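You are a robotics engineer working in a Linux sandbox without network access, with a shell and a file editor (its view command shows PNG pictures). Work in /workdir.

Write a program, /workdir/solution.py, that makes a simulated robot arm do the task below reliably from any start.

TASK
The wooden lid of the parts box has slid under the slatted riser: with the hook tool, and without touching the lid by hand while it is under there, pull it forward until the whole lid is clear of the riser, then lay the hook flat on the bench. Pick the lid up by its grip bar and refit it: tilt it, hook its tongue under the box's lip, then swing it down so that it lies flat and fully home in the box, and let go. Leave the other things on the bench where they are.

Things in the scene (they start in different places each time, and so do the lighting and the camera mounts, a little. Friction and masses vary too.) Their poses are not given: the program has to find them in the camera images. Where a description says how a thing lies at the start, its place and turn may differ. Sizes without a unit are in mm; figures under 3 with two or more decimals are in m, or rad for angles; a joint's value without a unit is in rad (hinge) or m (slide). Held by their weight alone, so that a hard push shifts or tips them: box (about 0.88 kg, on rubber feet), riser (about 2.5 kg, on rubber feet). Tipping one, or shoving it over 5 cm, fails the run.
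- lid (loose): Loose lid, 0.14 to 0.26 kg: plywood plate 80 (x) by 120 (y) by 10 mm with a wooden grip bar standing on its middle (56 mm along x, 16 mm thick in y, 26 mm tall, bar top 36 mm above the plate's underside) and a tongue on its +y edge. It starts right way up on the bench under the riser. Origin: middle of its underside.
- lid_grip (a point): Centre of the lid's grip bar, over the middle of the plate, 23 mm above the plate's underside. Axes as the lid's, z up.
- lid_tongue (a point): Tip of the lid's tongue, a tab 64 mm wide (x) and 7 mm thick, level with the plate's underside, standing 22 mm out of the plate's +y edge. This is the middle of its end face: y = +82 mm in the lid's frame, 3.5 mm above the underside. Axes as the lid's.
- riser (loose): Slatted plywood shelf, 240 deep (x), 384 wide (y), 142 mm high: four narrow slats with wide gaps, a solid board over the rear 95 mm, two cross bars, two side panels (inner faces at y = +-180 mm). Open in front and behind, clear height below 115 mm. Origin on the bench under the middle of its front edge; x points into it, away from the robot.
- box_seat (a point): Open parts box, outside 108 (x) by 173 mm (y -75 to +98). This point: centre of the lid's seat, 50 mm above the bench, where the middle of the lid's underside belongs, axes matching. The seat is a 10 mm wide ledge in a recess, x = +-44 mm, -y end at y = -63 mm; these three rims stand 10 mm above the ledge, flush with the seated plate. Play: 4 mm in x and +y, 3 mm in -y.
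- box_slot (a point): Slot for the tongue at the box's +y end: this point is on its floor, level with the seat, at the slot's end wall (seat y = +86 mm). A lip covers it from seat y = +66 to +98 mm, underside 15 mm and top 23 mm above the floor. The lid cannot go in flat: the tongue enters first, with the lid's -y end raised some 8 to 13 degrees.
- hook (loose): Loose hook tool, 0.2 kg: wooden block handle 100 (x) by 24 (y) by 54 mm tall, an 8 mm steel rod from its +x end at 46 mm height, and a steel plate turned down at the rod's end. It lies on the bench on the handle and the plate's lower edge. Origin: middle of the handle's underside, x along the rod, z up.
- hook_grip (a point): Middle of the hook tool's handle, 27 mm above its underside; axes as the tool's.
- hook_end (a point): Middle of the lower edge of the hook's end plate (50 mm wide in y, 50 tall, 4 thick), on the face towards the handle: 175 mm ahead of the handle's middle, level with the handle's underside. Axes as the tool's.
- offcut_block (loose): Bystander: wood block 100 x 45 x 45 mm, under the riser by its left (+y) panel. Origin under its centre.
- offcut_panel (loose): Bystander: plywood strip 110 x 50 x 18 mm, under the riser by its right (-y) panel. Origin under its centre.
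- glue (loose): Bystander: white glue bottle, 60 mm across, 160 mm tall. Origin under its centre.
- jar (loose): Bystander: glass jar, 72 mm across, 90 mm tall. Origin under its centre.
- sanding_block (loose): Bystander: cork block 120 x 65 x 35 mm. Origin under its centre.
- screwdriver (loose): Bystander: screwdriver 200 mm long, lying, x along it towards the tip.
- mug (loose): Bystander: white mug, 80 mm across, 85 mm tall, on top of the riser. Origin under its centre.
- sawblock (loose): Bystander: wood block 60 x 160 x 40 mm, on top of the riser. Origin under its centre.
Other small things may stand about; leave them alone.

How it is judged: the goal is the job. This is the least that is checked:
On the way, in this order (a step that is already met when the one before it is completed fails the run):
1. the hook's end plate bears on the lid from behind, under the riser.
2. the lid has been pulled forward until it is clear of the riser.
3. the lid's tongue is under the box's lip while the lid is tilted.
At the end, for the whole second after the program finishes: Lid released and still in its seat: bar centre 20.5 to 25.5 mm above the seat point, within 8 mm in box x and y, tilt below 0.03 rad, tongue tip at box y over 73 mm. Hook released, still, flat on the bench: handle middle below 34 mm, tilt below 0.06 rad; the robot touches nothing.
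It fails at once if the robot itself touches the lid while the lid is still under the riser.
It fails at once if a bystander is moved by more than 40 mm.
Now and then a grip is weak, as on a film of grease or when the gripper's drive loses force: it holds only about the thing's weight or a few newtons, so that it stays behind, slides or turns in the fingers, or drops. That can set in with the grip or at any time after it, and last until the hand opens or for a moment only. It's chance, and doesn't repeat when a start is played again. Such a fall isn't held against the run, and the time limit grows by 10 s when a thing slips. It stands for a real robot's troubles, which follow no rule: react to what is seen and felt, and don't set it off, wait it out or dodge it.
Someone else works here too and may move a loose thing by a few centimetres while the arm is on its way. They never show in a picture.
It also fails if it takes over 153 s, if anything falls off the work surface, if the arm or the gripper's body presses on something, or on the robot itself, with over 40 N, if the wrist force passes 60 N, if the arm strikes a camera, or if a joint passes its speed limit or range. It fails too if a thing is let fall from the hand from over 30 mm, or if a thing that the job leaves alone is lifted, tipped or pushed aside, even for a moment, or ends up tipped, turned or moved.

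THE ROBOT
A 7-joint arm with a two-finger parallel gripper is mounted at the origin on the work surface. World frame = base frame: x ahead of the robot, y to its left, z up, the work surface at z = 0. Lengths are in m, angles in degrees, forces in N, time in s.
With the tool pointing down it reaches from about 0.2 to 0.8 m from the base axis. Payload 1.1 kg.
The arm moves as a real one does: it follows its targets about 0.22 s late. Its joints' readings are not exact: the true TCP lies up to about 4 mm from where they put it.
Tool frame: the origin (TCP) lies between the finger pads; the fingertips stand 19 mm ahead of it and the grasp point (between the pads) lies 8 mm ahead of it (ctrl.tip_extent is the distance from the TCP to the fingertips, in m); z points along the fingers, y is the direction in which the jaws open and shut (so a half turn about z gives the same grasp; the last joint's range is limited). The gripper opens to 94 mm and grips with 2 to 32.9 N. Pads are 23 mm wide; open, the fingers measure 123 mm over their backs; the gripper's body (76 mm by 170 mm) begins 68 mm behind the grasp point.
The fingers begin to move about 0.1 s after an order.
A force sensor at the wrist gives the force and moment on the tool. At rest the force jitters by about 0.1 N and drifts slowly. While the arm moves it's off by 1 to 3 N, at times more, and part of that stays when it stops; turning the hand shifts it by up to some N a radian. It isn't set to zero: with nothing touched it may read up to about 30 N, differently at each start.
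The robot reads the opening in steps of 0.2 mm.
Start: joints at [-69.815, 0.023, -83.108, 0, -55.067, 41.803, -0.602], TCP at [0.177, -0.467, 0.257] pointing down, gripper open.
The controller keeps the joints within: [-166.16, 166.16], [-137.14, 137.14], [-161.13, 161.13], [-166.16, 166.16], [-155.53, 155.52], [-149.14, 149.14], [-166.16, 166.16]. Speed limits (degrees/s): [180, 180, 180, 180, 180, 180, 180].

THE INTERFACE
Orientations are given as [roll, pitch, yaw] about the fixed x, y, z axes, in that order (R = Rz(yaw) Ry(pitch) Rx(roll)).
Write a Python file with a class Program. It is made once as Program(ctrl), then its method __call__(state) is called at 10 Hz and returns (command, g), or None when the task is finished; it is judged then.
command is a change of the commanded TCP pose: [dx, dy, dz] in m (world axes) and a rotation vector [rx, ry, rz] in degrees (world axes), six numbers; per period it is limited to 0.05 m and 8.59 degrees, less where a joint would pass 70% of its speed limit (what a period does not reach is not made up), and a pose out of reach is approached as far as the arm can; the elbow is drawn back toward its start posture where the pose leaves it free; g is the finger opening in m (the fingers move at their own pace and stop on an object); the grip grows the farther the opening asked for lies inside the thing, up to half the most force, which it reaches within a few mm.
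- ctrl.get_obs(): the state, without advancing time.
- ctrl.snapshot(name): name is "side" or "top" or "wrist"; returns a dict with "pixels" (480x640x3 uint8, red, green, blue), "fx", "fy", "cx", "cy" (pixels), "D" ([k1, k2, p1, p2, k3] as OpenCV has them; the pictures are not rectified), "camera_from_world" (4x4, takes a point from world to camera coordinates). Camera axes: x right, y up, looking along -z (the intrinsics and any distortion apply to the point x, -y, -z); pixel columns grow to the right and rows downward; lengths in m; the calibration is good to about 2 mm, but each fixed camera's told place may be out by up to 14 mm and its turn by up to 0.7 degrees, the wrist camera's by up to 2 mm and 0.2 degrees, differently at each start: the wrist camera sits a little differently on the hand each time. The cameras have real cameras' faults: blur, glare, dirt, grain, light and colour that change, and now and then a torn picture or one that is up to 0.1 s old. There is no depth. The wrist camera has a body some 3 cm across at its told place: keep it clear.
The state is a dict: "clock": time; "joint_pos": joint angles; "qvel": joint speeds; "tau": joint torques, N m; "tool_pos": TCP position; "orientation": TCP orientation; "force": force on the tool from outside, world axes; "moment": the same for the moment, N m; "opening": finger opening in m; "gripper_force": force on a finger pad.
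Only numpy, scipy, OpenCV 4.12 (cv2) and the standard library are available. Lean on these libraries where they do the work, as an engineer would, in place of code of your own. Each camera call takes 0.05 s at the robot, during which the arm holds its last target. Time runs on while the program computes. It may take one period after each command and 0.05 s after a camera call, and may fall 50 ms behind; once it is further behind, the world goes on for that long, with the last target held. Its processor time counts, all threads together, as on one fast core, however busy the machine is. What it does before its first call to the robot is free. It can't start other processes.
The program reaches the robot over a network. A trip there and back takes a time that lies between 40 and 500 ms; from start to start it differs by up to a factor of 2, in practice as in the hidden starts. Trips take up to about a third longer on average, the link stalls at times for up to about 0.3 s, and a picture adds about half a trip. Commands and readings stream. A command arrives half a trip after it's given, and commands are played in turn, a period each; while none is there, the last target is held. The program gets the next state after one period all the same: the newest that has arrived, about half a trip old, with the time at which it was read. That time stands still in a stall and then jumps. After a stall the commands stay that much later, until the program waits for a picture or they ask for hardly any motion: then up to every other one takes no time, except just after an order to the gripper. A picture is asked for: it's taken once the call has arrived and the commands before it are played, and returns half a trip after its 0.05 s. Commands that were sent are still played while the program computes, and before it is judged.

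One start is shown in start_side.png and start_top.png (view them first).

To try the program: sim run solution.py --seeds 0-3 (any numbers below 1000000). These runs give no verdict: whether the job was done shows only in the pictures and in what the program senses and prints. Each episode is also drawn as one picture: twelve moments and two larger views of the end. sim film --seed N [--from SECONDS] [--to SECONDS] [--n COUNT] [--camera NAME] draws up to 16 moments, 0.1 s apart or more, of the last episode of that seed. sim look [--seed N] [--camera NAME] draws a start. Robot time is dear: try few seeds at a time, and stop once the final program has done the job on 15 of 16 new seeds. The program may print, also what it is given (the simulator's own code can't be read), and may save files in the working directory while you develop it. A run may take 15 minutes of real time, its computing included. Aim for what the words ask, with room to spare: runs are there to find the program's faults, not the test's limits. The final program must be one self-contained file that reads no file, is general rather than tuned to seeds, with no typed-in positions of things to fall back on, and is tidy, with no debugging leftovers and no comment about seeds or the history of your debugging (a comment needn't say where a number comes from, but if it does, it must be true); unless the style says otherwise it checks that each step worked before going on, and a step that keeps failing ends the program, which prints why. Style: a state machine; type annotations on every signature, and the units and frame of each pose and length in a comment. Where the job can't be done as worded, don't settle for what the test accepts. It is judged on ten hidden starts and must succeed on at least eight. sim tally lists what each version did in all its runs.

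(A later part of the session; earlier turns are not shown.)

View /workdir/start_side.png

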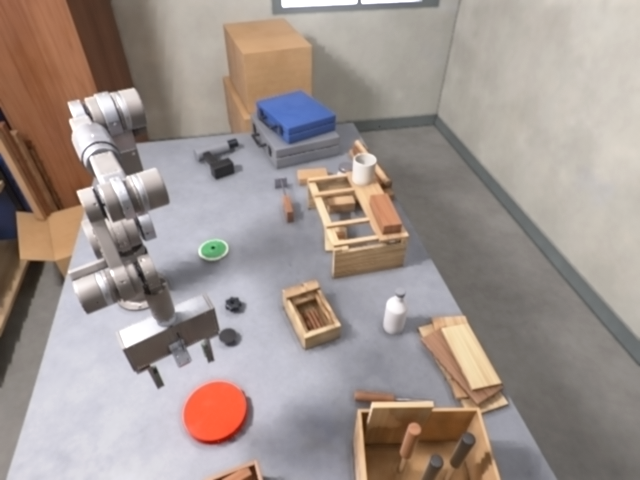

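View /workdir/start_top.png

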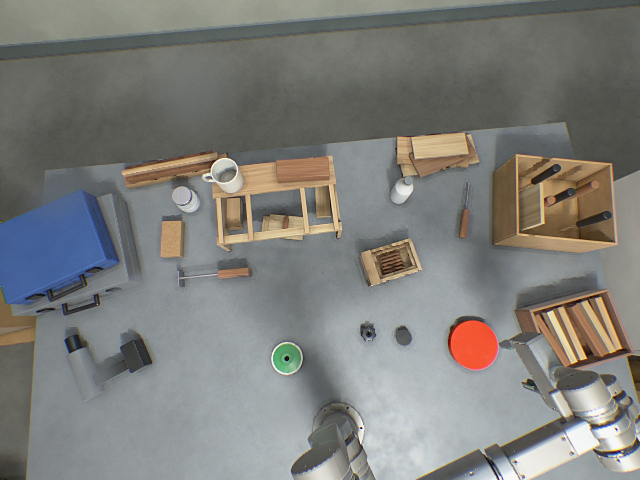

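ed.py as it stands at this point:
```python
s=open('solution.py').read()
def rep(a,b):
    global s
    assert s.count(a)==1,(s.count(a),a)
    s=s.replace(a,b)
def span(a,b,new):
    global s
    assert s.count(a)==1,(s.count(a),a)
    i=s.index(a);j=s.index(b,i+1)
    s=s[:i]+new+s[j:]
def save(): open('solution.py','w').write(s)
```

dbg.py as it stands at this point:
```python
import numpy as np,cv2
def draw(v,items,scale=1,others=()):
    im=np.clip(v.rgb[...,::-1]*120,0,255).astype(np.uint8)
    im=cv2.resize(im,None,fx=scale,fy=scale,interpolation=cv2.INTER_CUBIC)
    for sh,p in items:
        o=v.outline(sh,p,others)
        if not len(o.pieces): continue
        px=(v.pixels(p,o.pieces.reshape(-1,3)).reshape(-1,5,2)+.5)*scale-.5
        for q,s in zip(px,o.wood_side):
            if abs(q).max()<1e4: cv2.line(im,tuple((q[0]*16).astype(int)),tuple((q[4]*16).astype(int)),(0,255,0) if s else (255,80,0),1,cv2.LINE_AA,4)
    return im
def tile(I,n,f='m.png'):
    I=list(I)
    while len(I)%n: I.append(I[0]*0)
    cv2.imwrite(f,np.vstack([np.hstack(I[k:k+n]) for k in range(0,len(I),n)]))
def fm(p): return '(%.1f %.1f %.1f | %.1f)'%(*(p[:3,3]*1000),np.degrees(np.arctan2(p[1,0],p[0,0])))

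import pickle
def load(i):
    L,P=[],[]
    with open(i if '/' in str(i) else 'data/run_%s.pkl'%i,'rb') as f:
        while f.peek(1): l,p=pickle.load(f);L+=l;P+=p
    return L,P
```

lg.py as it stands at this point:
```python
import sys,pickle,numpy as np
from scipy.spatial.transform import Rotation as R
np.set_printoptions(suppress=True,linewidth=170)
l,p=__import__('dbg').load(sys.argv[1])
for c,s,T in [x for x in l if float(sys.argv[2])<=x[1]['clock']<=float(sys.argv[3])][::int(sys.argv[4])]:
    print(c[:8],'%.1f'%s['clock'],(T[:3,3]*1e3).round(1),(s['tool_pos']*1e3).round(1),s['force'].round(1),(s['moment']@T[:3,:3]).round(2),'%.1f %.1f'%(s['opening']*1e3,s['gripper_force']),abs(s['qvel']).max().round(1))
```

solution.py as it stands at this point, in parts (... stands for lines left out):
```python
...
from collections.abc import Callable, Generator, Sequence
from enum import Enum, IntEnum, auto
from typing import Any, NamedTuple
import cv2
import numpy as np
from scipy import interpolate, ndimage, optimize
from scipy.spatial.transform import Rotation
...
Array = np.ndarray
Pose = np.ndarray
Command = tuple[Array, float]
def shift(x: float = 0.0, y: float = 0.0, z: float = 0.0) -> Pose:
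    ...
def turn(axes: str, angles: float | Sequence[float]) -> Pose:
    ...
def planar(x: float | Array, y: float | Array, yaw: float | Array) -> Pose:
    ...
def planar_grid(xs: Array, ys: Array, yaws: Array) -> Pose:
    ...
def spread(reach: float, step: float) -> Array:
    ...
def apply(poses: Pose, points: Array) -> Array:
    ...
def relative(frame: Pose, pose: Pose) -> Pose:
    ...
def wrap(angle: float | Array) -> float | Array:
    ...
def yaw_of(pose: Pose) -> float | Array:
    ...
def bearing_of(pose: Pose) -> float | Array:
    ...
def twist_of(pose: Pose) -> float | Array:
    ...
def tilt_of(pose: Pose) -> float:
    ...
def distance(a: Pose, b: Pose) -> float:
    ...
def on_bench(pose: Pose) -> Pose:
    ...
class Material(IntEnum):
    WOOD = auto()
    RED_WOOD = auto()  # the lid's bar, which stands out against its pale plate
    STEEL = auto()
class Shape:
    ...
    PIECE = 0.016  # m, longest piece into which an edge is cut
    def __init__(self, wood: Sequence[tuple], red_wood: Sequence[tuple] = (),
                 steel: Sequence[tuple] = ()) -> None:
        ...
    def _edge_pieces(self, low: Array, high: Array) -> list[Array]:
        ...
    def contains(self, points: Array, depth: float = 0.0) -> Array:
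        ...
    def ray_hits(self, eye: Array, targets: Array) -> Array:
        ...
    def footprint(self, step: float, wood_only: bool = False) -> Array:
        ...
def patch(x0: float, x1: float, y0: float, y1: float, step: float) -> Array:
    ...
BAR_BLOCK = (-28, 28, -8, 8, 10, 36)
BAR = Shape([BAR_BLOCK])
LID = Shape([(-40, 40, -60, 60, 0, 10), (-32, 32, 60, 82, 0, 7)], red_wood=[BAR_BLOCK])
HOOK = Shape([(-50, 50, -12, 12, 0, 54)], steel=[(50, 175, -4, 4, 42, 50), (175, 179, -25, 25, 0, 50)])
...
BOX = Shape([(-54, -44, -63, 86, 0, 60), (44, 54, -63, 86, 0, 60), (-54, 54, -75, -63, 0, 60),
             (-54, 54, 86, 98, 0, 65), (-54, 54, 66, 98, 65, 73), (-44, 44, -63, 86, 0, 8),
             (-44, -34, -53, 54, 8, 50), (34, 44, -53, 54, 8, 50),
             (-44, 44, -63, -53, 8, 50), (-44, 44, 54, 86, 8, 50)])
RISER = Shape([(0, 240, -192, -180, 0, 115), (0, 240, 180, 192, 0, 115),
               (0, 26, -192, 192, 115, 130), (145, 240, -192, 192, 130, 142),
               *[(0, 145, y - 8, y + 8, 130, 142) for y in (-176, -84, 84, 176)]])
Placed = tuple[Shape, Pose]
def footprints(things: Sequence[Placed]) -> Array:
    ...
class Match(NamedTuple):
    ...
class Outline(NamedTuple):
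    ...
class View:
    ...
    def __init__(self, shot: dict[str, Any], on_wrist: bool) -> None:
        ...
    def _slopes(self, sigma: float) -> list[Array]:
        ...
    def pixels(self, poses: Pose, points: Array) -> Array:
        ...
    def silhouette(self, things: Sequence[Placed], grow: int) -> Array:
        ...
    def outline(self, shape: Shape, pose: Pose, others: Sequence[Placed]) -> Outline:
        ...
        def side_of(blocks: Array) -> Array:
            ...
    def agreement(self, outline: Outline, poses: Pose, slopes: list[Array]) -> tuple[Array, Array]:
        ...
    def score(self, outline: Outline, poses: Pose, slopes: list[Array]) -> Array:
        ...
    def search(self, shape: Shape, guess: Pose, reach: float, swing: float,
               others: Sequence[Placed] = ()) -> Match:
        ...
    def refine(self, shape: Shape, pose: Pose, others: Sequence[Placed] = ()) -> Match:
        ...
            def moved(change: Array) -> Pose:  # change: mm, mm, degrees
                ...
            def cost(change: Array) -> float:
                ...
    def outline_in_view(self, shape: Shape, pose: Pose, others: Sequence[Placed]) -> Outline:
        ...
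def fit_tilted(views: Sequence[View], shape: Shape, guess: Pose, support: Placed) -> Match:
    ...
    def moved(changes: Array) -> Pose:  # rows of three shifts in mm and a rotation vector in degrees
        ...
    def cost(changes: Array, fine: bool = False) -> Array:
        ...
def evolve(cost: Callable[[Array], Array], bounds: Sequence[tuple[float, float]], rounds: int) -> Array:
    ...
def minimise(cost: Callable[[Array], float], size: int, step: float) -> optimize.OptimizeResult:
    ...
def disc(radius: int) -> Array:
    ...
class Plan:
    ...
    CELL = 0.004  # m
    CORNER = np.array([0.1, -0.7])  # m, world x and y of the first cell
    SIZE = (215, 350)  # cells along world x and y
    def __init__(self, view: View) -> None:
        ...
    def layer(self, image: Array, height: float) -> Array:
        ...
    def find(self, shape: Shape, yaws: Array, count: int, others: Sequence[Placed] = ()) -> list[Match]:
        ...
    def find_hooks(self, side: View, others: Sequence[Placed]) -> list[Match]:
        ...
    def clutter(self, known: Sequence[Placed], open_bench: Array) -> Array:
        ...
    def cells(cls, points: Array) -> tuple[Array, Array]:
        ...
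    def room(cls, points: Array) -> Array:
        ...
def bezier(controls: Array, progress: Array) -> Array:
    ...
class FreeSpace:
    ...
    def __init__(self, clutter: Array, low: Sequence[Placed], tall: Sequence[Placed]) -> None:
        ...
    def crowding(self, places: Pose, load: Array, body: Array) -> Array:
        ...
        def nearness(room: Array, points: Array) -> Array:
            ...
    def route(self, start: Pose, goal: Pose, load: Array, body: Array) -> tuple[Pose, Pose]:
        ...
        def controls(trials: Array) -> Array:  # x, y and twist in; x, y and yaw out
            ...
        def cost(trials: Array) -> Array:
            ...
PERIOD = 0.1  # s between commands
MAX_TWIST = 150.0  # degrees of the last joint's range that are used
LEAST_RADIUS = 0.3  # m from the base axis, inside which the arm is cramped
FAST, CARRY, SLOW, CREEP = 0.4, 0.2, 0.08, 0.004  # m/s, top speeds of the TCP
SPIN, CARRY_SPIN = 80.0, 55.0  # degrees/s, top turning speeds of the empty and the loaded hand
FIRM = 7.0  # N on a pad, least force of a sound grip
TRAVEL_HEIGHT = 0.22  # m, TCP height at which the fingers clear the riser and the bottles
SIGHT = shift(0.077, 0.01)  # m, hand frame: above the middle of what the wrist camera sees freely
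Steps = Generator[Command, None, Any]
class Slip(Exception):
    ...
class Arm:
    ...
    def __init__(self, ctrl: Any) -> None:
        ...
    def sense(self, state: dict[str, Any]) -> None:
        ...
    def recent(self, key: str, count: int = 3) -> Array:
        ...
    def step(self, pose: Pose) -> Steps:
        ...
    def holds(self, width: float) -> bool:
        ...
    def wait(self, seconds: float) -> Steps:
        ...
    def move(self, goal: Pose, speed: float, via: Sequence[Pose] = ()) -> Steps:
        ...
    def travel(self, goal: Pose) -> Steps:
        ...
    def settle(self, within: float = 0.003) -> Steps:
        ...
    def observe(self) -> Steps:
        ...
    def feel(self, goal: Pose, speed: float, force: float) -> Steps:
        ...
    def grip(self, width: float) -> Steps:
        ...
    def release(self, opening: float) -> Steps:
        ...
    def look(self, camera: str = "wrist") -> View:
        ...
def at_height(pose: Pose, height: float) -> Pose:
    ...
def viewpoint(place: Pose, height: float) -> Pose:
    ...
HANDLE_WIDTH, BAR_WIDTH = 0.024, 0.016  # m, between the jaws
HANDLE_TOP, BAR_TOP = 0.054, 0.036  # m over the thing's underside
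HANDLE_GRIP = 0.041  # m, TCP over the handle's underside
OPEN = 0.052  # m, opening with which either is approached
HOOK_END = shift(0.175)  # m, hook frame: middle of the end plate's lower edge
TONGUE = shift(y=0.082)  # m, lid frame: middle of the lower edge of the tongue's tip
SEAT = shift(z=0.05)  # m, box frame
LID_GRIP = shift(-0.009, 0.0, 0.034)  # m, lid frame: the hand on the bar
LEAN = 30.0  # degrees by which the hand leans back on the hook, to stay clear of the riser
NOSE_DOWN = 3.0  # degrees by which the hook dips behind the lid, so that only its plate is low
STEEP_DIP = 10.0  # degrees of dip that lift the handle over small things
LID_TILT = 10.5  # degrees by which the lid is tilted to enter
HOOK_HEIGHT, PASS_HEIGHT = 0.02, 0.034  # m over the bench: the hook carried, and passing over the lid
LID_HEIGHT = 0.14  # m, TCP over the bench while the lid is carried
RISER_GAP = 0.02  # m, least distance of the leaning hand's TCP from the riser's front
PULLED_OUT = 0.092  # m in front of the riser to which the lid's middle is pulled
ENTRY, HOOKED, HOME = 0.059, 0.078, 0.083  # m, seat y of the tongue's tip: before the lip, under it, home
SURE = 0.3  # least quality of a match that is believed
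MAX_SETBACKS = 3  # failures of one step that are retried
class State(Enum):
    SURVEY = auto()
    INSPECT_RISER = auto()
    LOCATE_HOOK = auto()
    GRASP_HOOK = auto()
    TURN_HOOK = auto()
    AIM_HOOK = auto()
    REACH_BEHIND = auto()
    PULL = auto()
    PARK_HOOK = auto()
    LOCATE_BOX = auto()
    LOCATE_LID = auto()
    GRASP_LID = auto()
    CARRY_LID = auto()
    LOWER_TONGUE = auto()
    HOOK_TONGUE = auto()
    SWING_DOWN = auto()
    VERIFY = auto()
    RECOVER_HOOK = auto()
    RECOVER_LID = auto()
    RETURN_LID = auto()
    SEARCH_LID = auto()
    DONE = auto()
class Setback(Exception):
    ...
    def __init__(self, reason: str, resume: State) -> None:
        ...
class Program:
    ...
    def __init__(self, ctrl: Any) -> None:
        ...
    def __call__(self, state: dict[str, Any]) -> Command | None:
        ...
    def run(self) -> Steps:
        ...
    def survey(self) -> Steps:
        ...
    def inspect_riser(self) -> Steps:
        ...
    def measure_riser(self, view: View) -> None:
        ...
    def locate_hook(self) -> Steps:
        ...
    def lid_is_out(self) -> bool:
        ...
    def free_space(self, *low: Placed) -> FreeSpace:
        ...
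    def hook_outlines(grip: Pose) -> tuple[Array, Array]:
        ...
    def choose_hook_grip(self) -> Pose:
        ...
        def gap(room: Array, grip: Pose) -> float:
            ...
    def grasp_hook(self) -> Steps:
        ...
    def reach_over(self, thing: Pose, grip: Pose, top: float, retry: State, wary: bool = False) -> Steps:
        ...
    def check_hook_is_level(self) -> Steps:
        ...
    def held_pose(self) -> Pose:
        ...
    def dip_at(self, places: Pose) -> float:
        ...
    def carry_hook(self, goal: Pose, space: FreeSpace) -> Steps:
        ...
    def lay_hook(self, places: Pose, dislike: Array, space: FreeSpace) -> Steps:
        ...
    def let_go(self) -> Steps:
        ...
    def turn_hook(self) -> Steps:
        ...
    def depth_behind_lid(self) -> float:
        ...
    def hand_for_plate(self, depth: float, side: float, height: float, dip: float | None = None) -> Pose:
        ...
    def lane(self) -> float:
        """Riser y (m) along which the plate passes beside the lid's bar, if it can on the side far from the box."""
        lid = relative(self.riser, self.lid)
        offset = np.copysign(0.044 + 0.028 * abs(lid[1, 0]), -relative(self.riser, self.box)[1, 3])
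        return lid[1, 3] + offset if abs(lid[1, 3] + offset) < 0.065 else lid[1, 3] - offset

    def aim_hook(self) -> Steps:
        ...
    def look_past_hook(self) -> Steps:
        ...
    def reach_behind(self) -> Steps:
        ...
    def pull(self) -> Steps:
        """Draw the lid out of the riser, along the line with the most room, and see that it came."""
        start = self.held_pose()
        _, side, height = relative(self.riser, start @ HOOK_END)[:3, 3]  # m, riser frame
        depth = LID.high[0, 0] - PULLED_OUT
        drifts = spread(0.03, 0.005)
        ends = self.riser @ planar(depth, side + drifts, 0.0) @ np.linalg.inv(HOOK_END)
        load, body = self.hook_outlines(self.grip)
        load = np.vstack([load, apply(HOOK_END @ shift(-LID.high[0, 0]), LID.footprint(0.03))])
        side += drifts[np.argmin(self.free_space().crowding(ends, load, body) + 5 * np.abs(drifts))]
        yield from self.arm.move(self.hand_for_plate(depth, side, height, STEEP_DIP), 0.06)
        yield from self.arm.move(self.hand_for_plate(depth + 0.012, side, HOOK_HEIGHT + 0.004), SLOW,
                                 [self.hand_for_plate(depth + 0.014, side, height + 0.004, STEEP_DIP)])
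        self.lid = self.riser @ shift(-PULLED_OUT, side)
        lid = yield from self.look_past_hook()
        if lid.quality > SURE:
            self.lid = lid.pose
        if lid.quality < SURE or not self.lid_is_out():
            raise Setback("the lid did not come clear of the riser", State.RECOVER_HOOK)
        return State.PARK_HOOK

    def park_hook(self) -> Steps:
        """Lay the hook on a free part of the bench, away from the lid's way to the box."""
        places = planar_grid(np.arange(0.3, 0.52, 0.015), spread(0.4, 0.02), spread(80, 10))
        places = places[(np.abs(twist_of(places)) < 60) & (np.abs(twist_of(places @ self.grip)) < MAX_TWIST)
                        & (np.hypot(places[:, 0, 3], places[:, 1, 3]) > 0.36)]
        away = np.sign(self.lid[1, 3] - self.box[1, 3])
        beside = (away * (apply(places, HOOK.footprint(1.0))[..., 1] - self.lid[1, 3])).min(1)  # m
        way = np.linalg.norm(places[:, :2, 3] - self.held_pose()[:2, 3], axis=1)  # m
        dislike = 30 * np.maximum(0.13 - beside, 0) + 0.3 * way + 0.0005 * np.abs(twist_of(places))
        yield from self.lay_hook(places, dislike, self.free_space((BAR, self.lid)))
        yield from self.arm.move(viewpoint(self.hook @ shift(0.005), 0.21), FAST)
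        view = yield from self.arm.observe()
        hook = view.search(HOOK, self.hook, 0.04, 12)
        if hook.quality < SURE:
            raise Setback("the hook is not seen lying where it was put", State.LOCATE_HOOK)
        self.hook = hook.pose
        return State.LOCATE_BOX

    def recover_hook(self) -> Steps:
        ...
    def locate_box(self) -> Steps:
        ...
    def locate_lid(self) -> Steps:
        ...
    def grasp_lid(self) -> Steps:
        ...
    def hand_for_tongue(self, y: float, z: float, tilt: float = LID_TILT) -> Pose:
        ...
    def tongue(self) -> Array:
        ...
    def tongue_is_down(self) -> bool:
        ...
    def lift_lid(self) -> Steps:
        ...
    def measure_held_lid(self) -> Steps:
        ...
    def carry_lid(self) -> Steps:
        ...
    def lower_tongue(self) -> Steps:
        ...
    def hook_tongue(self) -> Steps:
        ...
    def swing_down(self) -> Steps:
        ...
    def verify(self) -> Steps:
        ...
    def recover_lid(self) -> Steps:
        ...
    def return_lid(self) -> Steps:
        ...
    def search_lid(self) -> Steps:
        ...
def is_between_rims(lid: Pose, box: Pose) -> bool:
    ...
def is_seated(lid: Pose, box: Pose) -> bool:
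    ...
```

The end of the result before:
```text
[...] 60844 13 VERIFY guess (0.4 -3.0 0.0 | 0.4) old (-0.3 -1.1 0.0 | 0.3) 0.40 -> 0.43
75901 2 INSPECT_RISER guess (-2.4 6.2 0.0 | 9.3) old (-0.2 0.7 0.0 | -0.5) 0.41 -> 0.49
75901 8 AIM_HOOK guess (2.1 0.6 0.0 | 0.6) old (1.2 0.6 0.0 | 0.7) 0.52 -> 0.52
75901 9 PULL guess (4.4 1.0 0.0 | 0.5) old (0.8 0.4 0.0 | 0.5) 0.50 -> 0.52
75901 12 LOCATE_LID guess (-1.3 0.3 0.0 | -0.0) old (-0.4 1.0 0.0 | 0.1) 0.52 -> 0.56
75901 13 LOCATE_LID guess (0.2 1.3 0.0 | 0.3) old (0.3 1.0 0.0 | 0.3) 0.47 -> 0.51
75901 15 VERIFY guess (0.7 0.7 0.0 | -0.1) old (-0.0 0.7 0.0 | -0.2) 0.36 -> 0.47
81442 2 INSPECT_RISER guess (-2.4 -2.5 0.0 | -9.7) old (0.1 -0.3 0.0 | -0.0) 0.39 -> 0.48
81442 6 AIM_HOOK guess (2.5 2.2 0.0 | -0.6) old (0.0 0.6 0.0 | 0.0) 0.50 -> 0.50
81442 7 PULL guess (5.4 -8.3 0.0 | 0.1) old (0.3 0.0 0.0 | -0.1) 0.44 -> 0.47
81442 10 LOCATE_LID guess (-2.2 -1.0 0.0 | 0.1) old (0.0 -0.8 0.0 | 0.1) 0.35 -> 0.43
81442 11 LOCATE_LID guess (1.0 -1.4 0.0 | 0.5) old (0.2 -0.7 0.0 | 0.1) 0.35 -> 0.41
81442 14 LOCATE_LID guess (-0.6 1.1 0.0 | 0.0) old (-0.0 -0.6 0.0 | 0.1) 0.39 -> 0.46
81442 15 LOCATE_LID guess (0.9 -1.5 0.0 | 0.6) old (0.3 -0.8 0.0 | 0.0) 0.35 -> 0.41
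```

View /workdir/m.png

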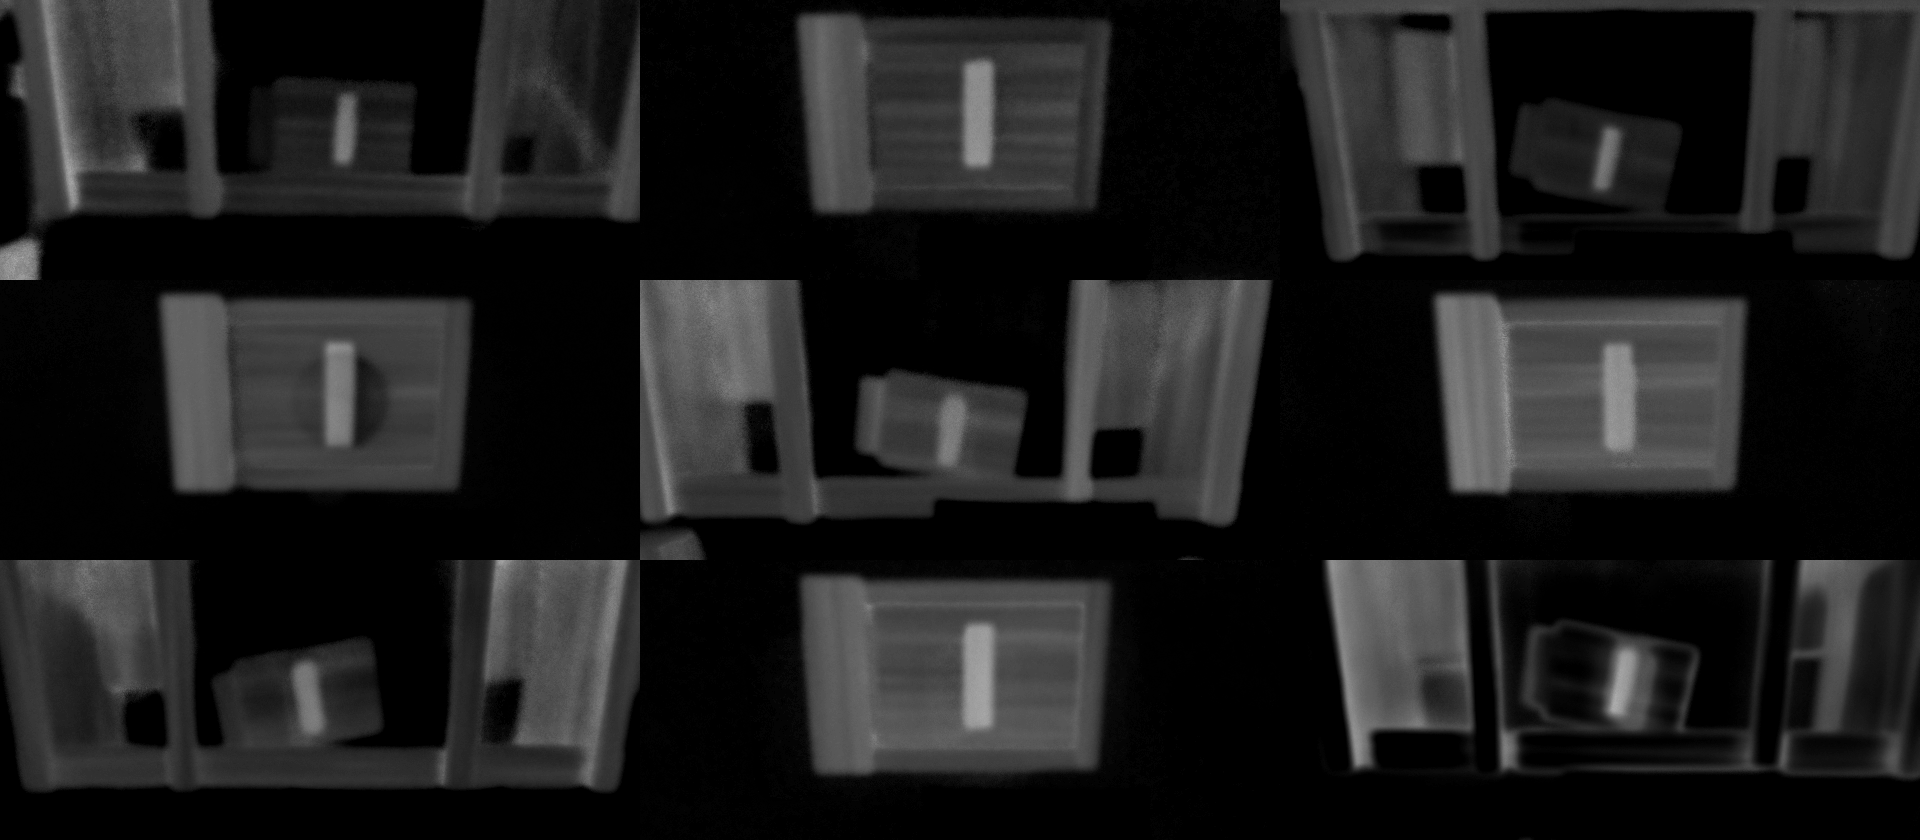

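```bash
cd /workdir; python3 - <<'E'
from ed import *
rep("        yield from self.arm.move(self.hand_for_plate(depth + 0.012, side, HOOK_HEIGHT + 0.004), SLOW,","        aside = side + 0.025 * self.away_from_box()  # so that the rod does not hide the bar\n        yield from self.arm.move(self.hand_for_plate(depth + 0.012, aside, HOOK_HEIGHT + 0.004), SLOW,")
rep("np.copysign(0.044 + 0.028 * abs(lid[1, 0]), -relative(self.riser, self.box)[1, 3])","(0.044 + 0.028 * abs(lid[1, 0])) * self.away_from_box()")
rep("        away = np.sign(self.lid[1, 3] - self.box[1, 3])\n        beside = (away * (apply(places, HOOK.footprint(1.0))[..., 1] - self.lid[1, 3])).min(1)  # m","        corners = apply(places, HOOK.footprint(1.0))\n        beside = (self.away_from_box() * (corners[..., 1] - self.lid[1, 3])).min(1)  # m")
rep("    def lane(",'''    def away_from_box(self) -> float:
        """Sign of the riser's y direction that leads away from the box."""
        return -np.sign(relative(self.riser, self.box)[1, 3])

    def lane(''')
save()
E
bash go.sh 20 | tee o.txt; grep -q Traceback o.txt || (bash go.sh 24; bash go.sh 11) | awk '/^seed|peaks|^    id/{print} /PULL/{p=1} /^seed/{p=0} p'
```

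```text
seed 20: ran (86.36 s, 2.51 s of it while the program computed)
  peaks (forces smoothed over 0.04 s; joint_speed as a share of its limit): {'wrist_N': 7.41, 'joint_speed': 0.51}; upsets: ['hook was moved 26 mm at 7.3 s']
  printed:
    0.0 SURVEY
       hooks (358.1 267.2 0.0|6.3)0.94 (357.7 267.9 0.0|-159.1)0.62
    0.0 INSPECT_RISER
    id 33291
       #2 RISER (489.4 -74.5 0.0|-0.5) d (-2.3 10.8 0.0|-0.7) q0.44 v1.97
       #2 LID (547.5 -96.0 0.0|11.8) d (-1.7 -9.9 0.0|12.2) q0.56 v0.58
    4.6 LOCATE_HOOK
       #3 HOOK (337.9 290.8 0.0|6.6) d (-16.3 14.7 0.0|0.3) q0.50 v1.23
    7.9 GRASP_HOOK
       #4 HOOK (339.5 290.4 0.0|5.2) d (1.5 -0.5 0.0|-1.4) q0.58 v0.18
    17.9 AIM_HOOK
       #6 LID (547.8 -94.6 0.0|12.7) d (0.5 1.3 0.0|1.0) q0.52 v0.58
    25.2 REACH_BEHIND
    30.4 PULL
       #7 LID (400.8 -70.7 0.0|-0.3) d (3.3 -6.0 0.0|0.2) q0.55 v0.61
    35.5 PARK_HOOK
       #8 HOOK (361.3 179.5 0.0|30.6) d (0.9 -1.1 0.0|0.6) q0.61 v0.32
    44.5 LOCATE_BOX
       #9 BOX (375.0 -373.9 0.0|-6.1) d (3.2 5.9 0.0|-0.3) q0.58 v1.46
    48.0 LOCATE_LID
       #10 LID (399.9 -70.5 0.0|0.2) d (-0.8 0.2 0.0|0.4) q0.59 v0.70
       #11 LID (399.8 -70.8 0.0|0.0) d (-0.1 -0.3 0.0|-0.1) q0.51 v0.70
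    53.3 GRASP_LID
       #12 LID (399.8 -71.1 24.9|-0.3) d (0.1 0.2 -0.0|-0.2) q0.51 v0.35
    59.9 CARRY_LID
       #13 BOX (374.6 -374.3 0.0|-6.0) d (-0.4 -0.4 0.0|0.2) q0.50 v0.58
    64.5 LOWER_TONGUE
       feel True [-0.0001  0.0589  0.0005]
    69.8 HOOK_TONGUE
       feel False [0.     0.078  0.0025]
    74.7 SWING_DOWN
       feel True [0.001  0.0822 0.0007]
    82.5 VERIFY
       #14 BOX (375.2 -372.9 0.0|-6.1) d (0.5 1.4 0.0|-0.1) q0.56 v1.10
       #14 LID (375.5 -374.6 50.0|-5.9) d (0.4 -1.7 0.0|0.2) q0.49 v0.64
    Done: the lid is seated and the hook lies on the bench.
    qmax [ 70.  53. 145.  32.  68.  42.  70.]
seed 20 drawn, picture: /workdir/pics/film_15_20.png
1 run
seed 24: stopped at 153.01 s: out of time (153.01 s, 4.49 s of it while the program computed)
  peaks (forces smoothed over 0.04 s; joint_speed as a share of its limit): {'wrist_N': 19.23, 'joint_speed': 0.43}; upsets: ['hook was moved 35 mm at 3.8 s']
    id 81442
    30.9 PULL
       #7 LID (457.8 -51.1 0.0|0.6) d (4.3 -8.6 0.0|1.0) q0.49 v0.66
    36.0 PARK_HOOK
       #8 HOOK (392.4 -240.9 0.0|-70.1) d (1.7 1.9 0.0|-0.1) q0.61 v0.32
    45.4 LOCATE_BOX
       #9 BOX (389.5 262.9 0.0|-12.0) d (3.4 -2.5 0.0|-0.3) q0.45 v1.46
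    48.8 LOCATE_LID
       #10 LID (455.4 -50.8 0.0|-0.4) d (-2.4 0.3 0.0|-1.0) q0.44 v0.70
       #11 LID (455.6 -51.6 0.0|-0.6) d (0.2 -0.8 0.0|-0.1) q0.41 v0.70
    54.8 GRASP_LID
       #12 LID (456.0 -48.1 24.9|-0.7) d (0.5 3.2 0.0|-0.1) q0.52 v0.35
    61.8 CARRY_LID
       #13 BOX (390.5 262.6 0.0|-11.4) d (1.0 -0.2 0.0|0.6) q0.50 v0.58
    66.7 LOWER_TONGUE
       feel True [0.0002 0.0588 0.0001]
    72.3 HOOK_TONGUE
       feel False [-0.      0.078   0.0021]
    77.4 SWING_DOWN
       feel True [0.0005 0.0835 0.0002]
    85.2 VERIFY
       #14 BOX (389.9 263.0 0.0|-11.8) d (-0.6 0.3 0.0|-0.5) q0.48 v1.10
       #14 LID (374.9 264.9 50.0|-11.8) d (-15.0 -1.2 0.0|0.0) q0.34 v0.64
       #15 BOX (389.9 263.0 0.0|-11.9) d (-0.6 0.3 0.0|-0.5) q0.50 v1.10
       #15 LID (375.3 264.8 50.0|-11.8) d (-14.7 -1.3 0.0|0.1) q0.34 v0.64
    VERIFY failed: the lid is not seated
    88.1 SEARCH_LID
       #17 LID (414.7 258.4 0.0|-10.7) d (24.1 -0.9 0.0|0.6) q0.22 v0.78
       #17 LID (383.7 261.3 30.0|-11.7) d (-6.9 -4.0 0.0|-0.4) q0.26 v0.70
       #17 LID (376.0 264.9 60.0|-11.5) d (-15.1 -2.1 0.0|-0.2) q0.34 v0.70
       tilted (412.4 266.0 20.8|-11.5) [-0.  14.5] 0.09
       tilted (382.8 264.0 52.7|-10.7) [13.4  1.8] 0.39
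       tilted (382.5 262.5 55.5|-11.9) [12.2  0.1] 0.39
    94.0 GRASP_LID
       feel False [0.55   0.2322 0.0121]
    105.6 RETURN_LID
       feel True [ 0.1109 -0.2147 -0.0448]
    118.0 LOCATE_LID
       #18 LID (458.9 -50.8 0.0|-0.4) d (3.3 0.8 0.0|0.2) q0.46 v0.70
       #19 LID (459.1 -51.9 0.0|-0.5) d (0.2 -1.1 0.0|-0.2) q0.40 v0.70
    122.6 GRASP_LID
       #20 LID (459.7 -48.9 24.9|-0.7) d (0.6 3.2 0.0|-0.2) q0.51 v0.35
    129.5 CARRY_LID
       #21 BOX (390.3 262.8 0.0|-11.4) d (-0.2 0.2 0.0|-0.1) q0.50 v0.58
    134.4 LOWER_TONGUE
       feel True [0.0001 0.0589 0.0001]
    139.9 HOOK_TONGUE
       feel False [0.     0.078  0.0021]
    144.9 SWING_DOWN
       feel True [0.0005 0.0835 0.0002]
seed 24 drawn, picture: /workdir/pics/film_16_24.png
seed 11: ran (85.78 s, 2.6 s of it while the program computed)
  peaks (forces smoothed over 0.04 s; joint_speed as a share of its limit): {'wrist_N': 8.28, 'joint_speed': 0.69}
    id 57697
    30.9 PULL
       #7 LID (461.5 33.4 0.0|-1.1) d (4.5 -4.0 0.0|0.8) q0.52 v0.69
    36.0 PARK_HOOK
       #8 HOOK (406.5 -181.8 0.0|-29.9) d (2.2 -0.8 0.0|0.1) q0.61 v0.32
    44.1 LOCATE_BOX
       #9 BOX (424.1 234.6 0.0|8.3) d (3.0 -3.6 0.0|0.1) q0.61 v1.46
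    47.5 LOCATE_LID
       #10 LID (460.2 33.3 0.0|-1.7) d (-1.3 -0.1 0.0|-0.6) q0.56 v0.70
       #11 LID (460.2 32.7 0.0|-1.7) d (0.0 -0.5 0.0|0.0) q0.49 v0.70
    53.0 GRASP_LID
       #12 LID (460.2 32.7 24.9|-2.0) d (0.0 -0.9 0.0|-0.4) q0.53 v0.35
    59.6 CARRY_LID
       #13 BOX (424.0 236.2 0.0|8.1) d (0.2 1.6 0.0|-0.2) q0.52 v0.61
    63.9 LOWER_TONGUE
       feel True [0.0002 0.0588 0.0006]
    68.9 HOOK_TONGUE
       feel False [0.     0.078  0.0026]
    73.8 SWING_DOWN
       feel True [0.0004 0.0832 0.0005]
    81.8 VERIFY
       #14 BOX (423.9 234.8 0.0|8.2) d (-0.4 -1.4 0.0|0.1) q0.61 v1.10
       #14 LID (424.3 236.6 50.0|8.2) d (0.7 1.7 0.0|-0.1) q0.45 v0.64
    Done: the lid is seated and the hook lies on the bench.
    qmax [ 70.  52. 147.  33.  65.  45.  95.]
seed 11 drawn, picture: /workdir/pics/film_17_11.png
```

```bash
cd /workdir; python3 - <<'E'
import solution as S
from dbg import *
I=[]
for f,ii in((81442,(14,16,17)),(33291,(14,)),(57697,(14,))):
    l,p=load(f)
    for i in ii:
        v=S.View(p[i][1],True);g=lambda a:cv2.cvtColor(np.clip(a[:260]*200+30,0,255).astype(np.uint8),8)
        I+=[p[i][1]['pixels'][:260,:,::-1],g(v.red),g(v.wood)]
    for c,s,T in l:
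        if abs(s['qvel']).max()>105: print(f,c,s['clock'],s['qvel'].round(),s['joint_pos'].round())
tile(I,3)
E
python3 lg.py 33291 73 81 2
```

View /workdir/m.png

```text
57697 AIM_HOOK 19.95 [ 41. -29. -24. -53.  -5. -20. 112.] [ -41.   -8. -121.   17.  -40.    1.  -32.]
57697 AIM_HOOK 19.9833 [ 42. -28. -23. -56.  -6. -19. 115.] [ -40.   -9. -122.   15.  -40.    1.  -28.]
57697 AIM_HOOK 20.0667 [ 45. -26. -21. -62.  -8. -15. 120.] [ -36.  -11. -123.   10.  -40.   -1.  -18.]
57697 AIM_HOOK 20.2083 [ 50. -22. -18. -65. -10.  -5. 125.] [ -29.  -15. -126.    1.  -42.   -2.   -1.]
57697 AIM_HOOK 20.3333 [ 53. -21. -17. -62. -10.   0. 121.] [ -23.  -17. -128.   -7.  -43.   -3.   14.]
57697 AIM_HOOK 20.4333 [ 53. -20. -16. -54.  -9.  11. 112.] [ -17.  -19. -130.  -13.  -44.   -2.   26.]
57697 AIM_HOOK 21.6 [ -36.   -4.   -0.   45.   -7.  -27. -106.] [  12.  -48. -146.  -17.  -60.   -3.   37.]
HOOK_TON 73.0 [ 364.9 -378.6  101. ] [ 365.9 -388.    97.1] [ 0.7 -5.9  5.9] [-0.01  0.14 -0.01] 16.1 16.8 0.9
HOOK_TON 73.2 [ 365.1 -376.7  101. ] [ 366.  -385.7   97.8] [ 1.8 -5.7  3.2] [ 0.02 -0.16 -0.13] 16.1 16.5 2.4
HOOK_TON 73.4 [ 365.3 -374.8  101. ] [ 364.4 -381.9   98.3] [ 2.3 -4.4 -0.5] [ 0.1  -0.03 -0.09] 15.9 16.4 1.8
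HOOK_TON 73.7 [ 365.5 -372.9  101. ] [ 364.6 -379.5   99.8] [ 2.  -4.3 -1. ] [ 0.09 -0.01 -0.06] 15.9 16.3 1.3
HOOK_TON 73.8 [ 365.7 -371.   101. ] [ 364.9 -378.5  100.4] [ 2.2 -4.3 -0.8] [ 0.1  -0.01 -0.08] 15.9 16.3 1.3
HOOK_TON 74.0 [ 365.8 -370.   101. ] [ 364.8 -376.8  100.9] [ 2.  -3.8 -1. ] [ 0.11 -0.01 -0.07] 15.9 16.3 1.0
HOOK_TON 74.2 [ 365.8 -370.   101. ] [ 365.  -374.1  100.9] [ 2.1 -4.2 -1.2] [ 0.11 -0.   -0.07] 15.9 16.3 0.9
HOOK_TON 74.4 [ 365.8 -370.   101. ] [ 365.2 -372.7  101. ] [ 2.1 -4.  -1. ] [ 0.1  -0.   -0.07] 15.9 16.3 1.1
HOOK_TON 74.6 [ 365.8 -370.   101. ] [ 365.5 -371.2  101. ] [ 2.  -4.1 -1.2] [ 0.11 -0.   -0.07] 15.9 16.3 0.9
SWING_DO 74.8 [ 365.8 -370.2  101.3] [ 365.7 -370.2  101. ] [ 2.1 -4.  -1.1] [ 0.12 -0.01 -0.07] 15.9 16.3 0.2
SWING_DO 75.0 [ 365.8 -370.4  100.9] [ 365.7 -370.1  101. ] [ 2.  -3.9 -1.2] [ 0.11 -0.01 -0.07] 15.9 16.3 0.1
SWING_DO 75.2 [ 365.8 -370.8  100.4] [ 365.7 -370.   101. ] [ 2.  -4.  -1.2] [ 0.11 -0.01 -0.07] 15.9 16.3 0.2
SWING_DO 75.4 [ 365.8 -370.6   99.7] [ 365.8 -370.1  101.1] [ 2.  -3.9 -1.2] [ 0.11 -0.01 -0.07] 15.9 16.3 0.1
SWING_DO 75.6 [ 365.8 -370.3   99. ] [ 365.8 -370.1  101.2] [ 1.9 -4.  -1.1] [ 0.11 -0.01 -0.07] 15.9 16.3 0.2
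SWING_DO 75.8 [ 365.9 -369.9   98.1] [ 365.6 -368.7  100.9] [ 2.  -3.6 -0.7] [ 0.11  0.   -0.07] 15.9 16.3 3.0
SWING_DO 76.0 [ 365.9 -369.3   96.9] [ 366.4 -368.3  101.2] [ 2.1 -3.7 -0.8] [ 0.1  -0.01 -0.07] 15.9 16.3 2.8
SWING_DO 76.2 [ 366.  -368.8   95.8] [ 365.9 -370.   100. ] [ 1.8 -3.9 -1. ] [ 0.09 -0.01 -0.06] 15.9 16.3 2.6
SWING_DO 76.4 [ 365.9 -369.1   94.7] [ 365.8 -370.3   99.4] [ 2.  -4.1 -0.9] [ 0.09 -0.01 -0.07] 15.9 16.3 2.6
SWING_DO 76.6 [ 365.9 -369.7   93.5] [ 365.7 -369.9   98.2] [ 1.9 -4.  -0.9] [ 0.07 -0.01 -0.07] 15.9 16.3 3.5
SWING_DO 76.8 [ 365.8 -370.2   92.4] [ 365.8 -369.4   97.1] [ 2.1 -4.  -1. ] [ 0.06 -0.01 -0.07] 15.9 16.3 3.6
SWING_DO 77.0 [ 365.8 -370.8   91.2] [ 365.9 -368.9   96. ] [ 2.2 -4.2 -0.9] [ 0.05 -0.02 -0.06] 15.9 16.3 3.8
SWING_DO 77.2 [ 365.7 -371.3   90.1] [ 365.9 -369.    94.8] [ 1.8 -4.4 -0.9] [ 0.04 -0.01 -0.07] 15.9 16.3 3.7
SWING_DO 77.4 [ 365.6 -371.9   88.9] [ 365.8 -369.5   93.9] [ 1.7 -4.  -1. ] [ 0.03 -0.   -0.07] 15.9 16.3 3.7
SWING_DO 77.7 [ 365.6 -372.4   87.7] [ 365.7 -370.1   92.5] [ 1.9 -3.7 -0.9] [ 0.02 -0.01 -0.07] 15.9 16.3 3.7
SWING_DO 77.8 [ 365.6 -372.6   87.1] [ 365.7 -370.7   91.4] [ 1.8 -4.  -0.9] [ 0.   -0.01 -0.07] 15.9 16.3 3.6
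SWING_DO 78.0 [ 365.6 -372.6   87.1] [ 365.6 -371.2   90.3] [ 1.7 -4.1 -0.7] [-0.01 -0.02 -0.08] 15.9 16.3 3.4
SWING_DO 78.2 [ 365.6 -372.6   87.1] [ 365.6 -371.8   89. ] [ 1.9 -4.1 -0.8] [-0.03 -0.01 -0.08] 15.9 16.3 3.4
SWING_DO 78.4 [ 365.6 -372.6   87.1] [ 365.5 -372.2   88. ] [ 2. -4. -1.] [-0.03 -0.01 -0.07] 15.9 16.3 3.2
SWING_DO 78.6 [ 365.6 -372.6   86.8] [ 365.4 -372.6   87.2] [ 1.8 -4.2 -0.8] [-0.04 -0.   -0.08] 15.9 16.3 1.1
SWING_DO 78.8 [ 365.6 -372.6   86.3] [ 365.5 -372.6   87.1] [ 1.9 -4.4 -0.9] [-0.05 -0.01 -0.08] 15.9 16.3 0.3
SWING_DO 79.0 [ 365.6 -372.6   85.7] [ 365.5 -372.6   87.1] [ 1.9 -4.3 -0.9] [-0.05 -0.01 -0.08] 15.9 16.3 0.2
SWING_DO 79.2 [ 365.6 -372.6   85.1] [ 365.5 -372.5   87.1] [ 2.  -4.4 -0.9] [-0.05 -0.01 -0.08] 15.9 16.3 0.1
SWING_DO 79.5 [ 365.6 -372.6   84.6] [ 365.4 -372.5   86.8] [ 2.  -4.3 -1. ] [-0.04 -0.01 -0.08] 15.9 16.3 0.1
SWING_DO 79.7 [ 365.6 -372.6   84. ] [ 365.3 -372.4   86.5] [ 1.8 -4.3 -0.9] [-0.04 -0.01 -0.08] 15.9 16.3 0.2
SWING_DO 79.8 [ 365.6 -372.6   83.5] [ 365.4 -372.4   86.2] [ 2.  -4.5 -1. ] [-0.04 -0.01 -0.07] 15.9 16.3 1.3
SWING_DO 80.0 [ 365.6 -372.6   82.9] [ 365.7 -372.7   85.8] [ 1.9 -4.3 -0.9] [-0.05 -0.01 -0.08] 15.9 16.3 0.4
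SWING_DO 80.2 [ 365.6 -372.6   82.6] [ 365.8 -372.9   85.5] [ 1.9 -4.1 -0.9] [-0.04 -0.01 -0.08] 15.9 16.3 0.3
SWING_DO 80.4 [ 365.6 -372.6   82.6] [ 366.  -373.1   85.3] [ 2.  -4.4 -0.6] [-0.04 -0.01 -0.08] 15.9 16.3 1.2
SWING_DO 80.6 [ 366.5 -373.5   84.7] [ 366.5 -373.5   84.7] [ 2.2 -3.2  3.7] [-0.03 -0.03 -0.05] 15.9 16.4 0.3
SWING_DO 80.8 [ 366.5 -373.5   84.7] [ 366.5 -373.5   84.7] [ 2.  -2.8  7.7] [ 0.08  0.05 -0.05] 15.9 16.4 0.1
```

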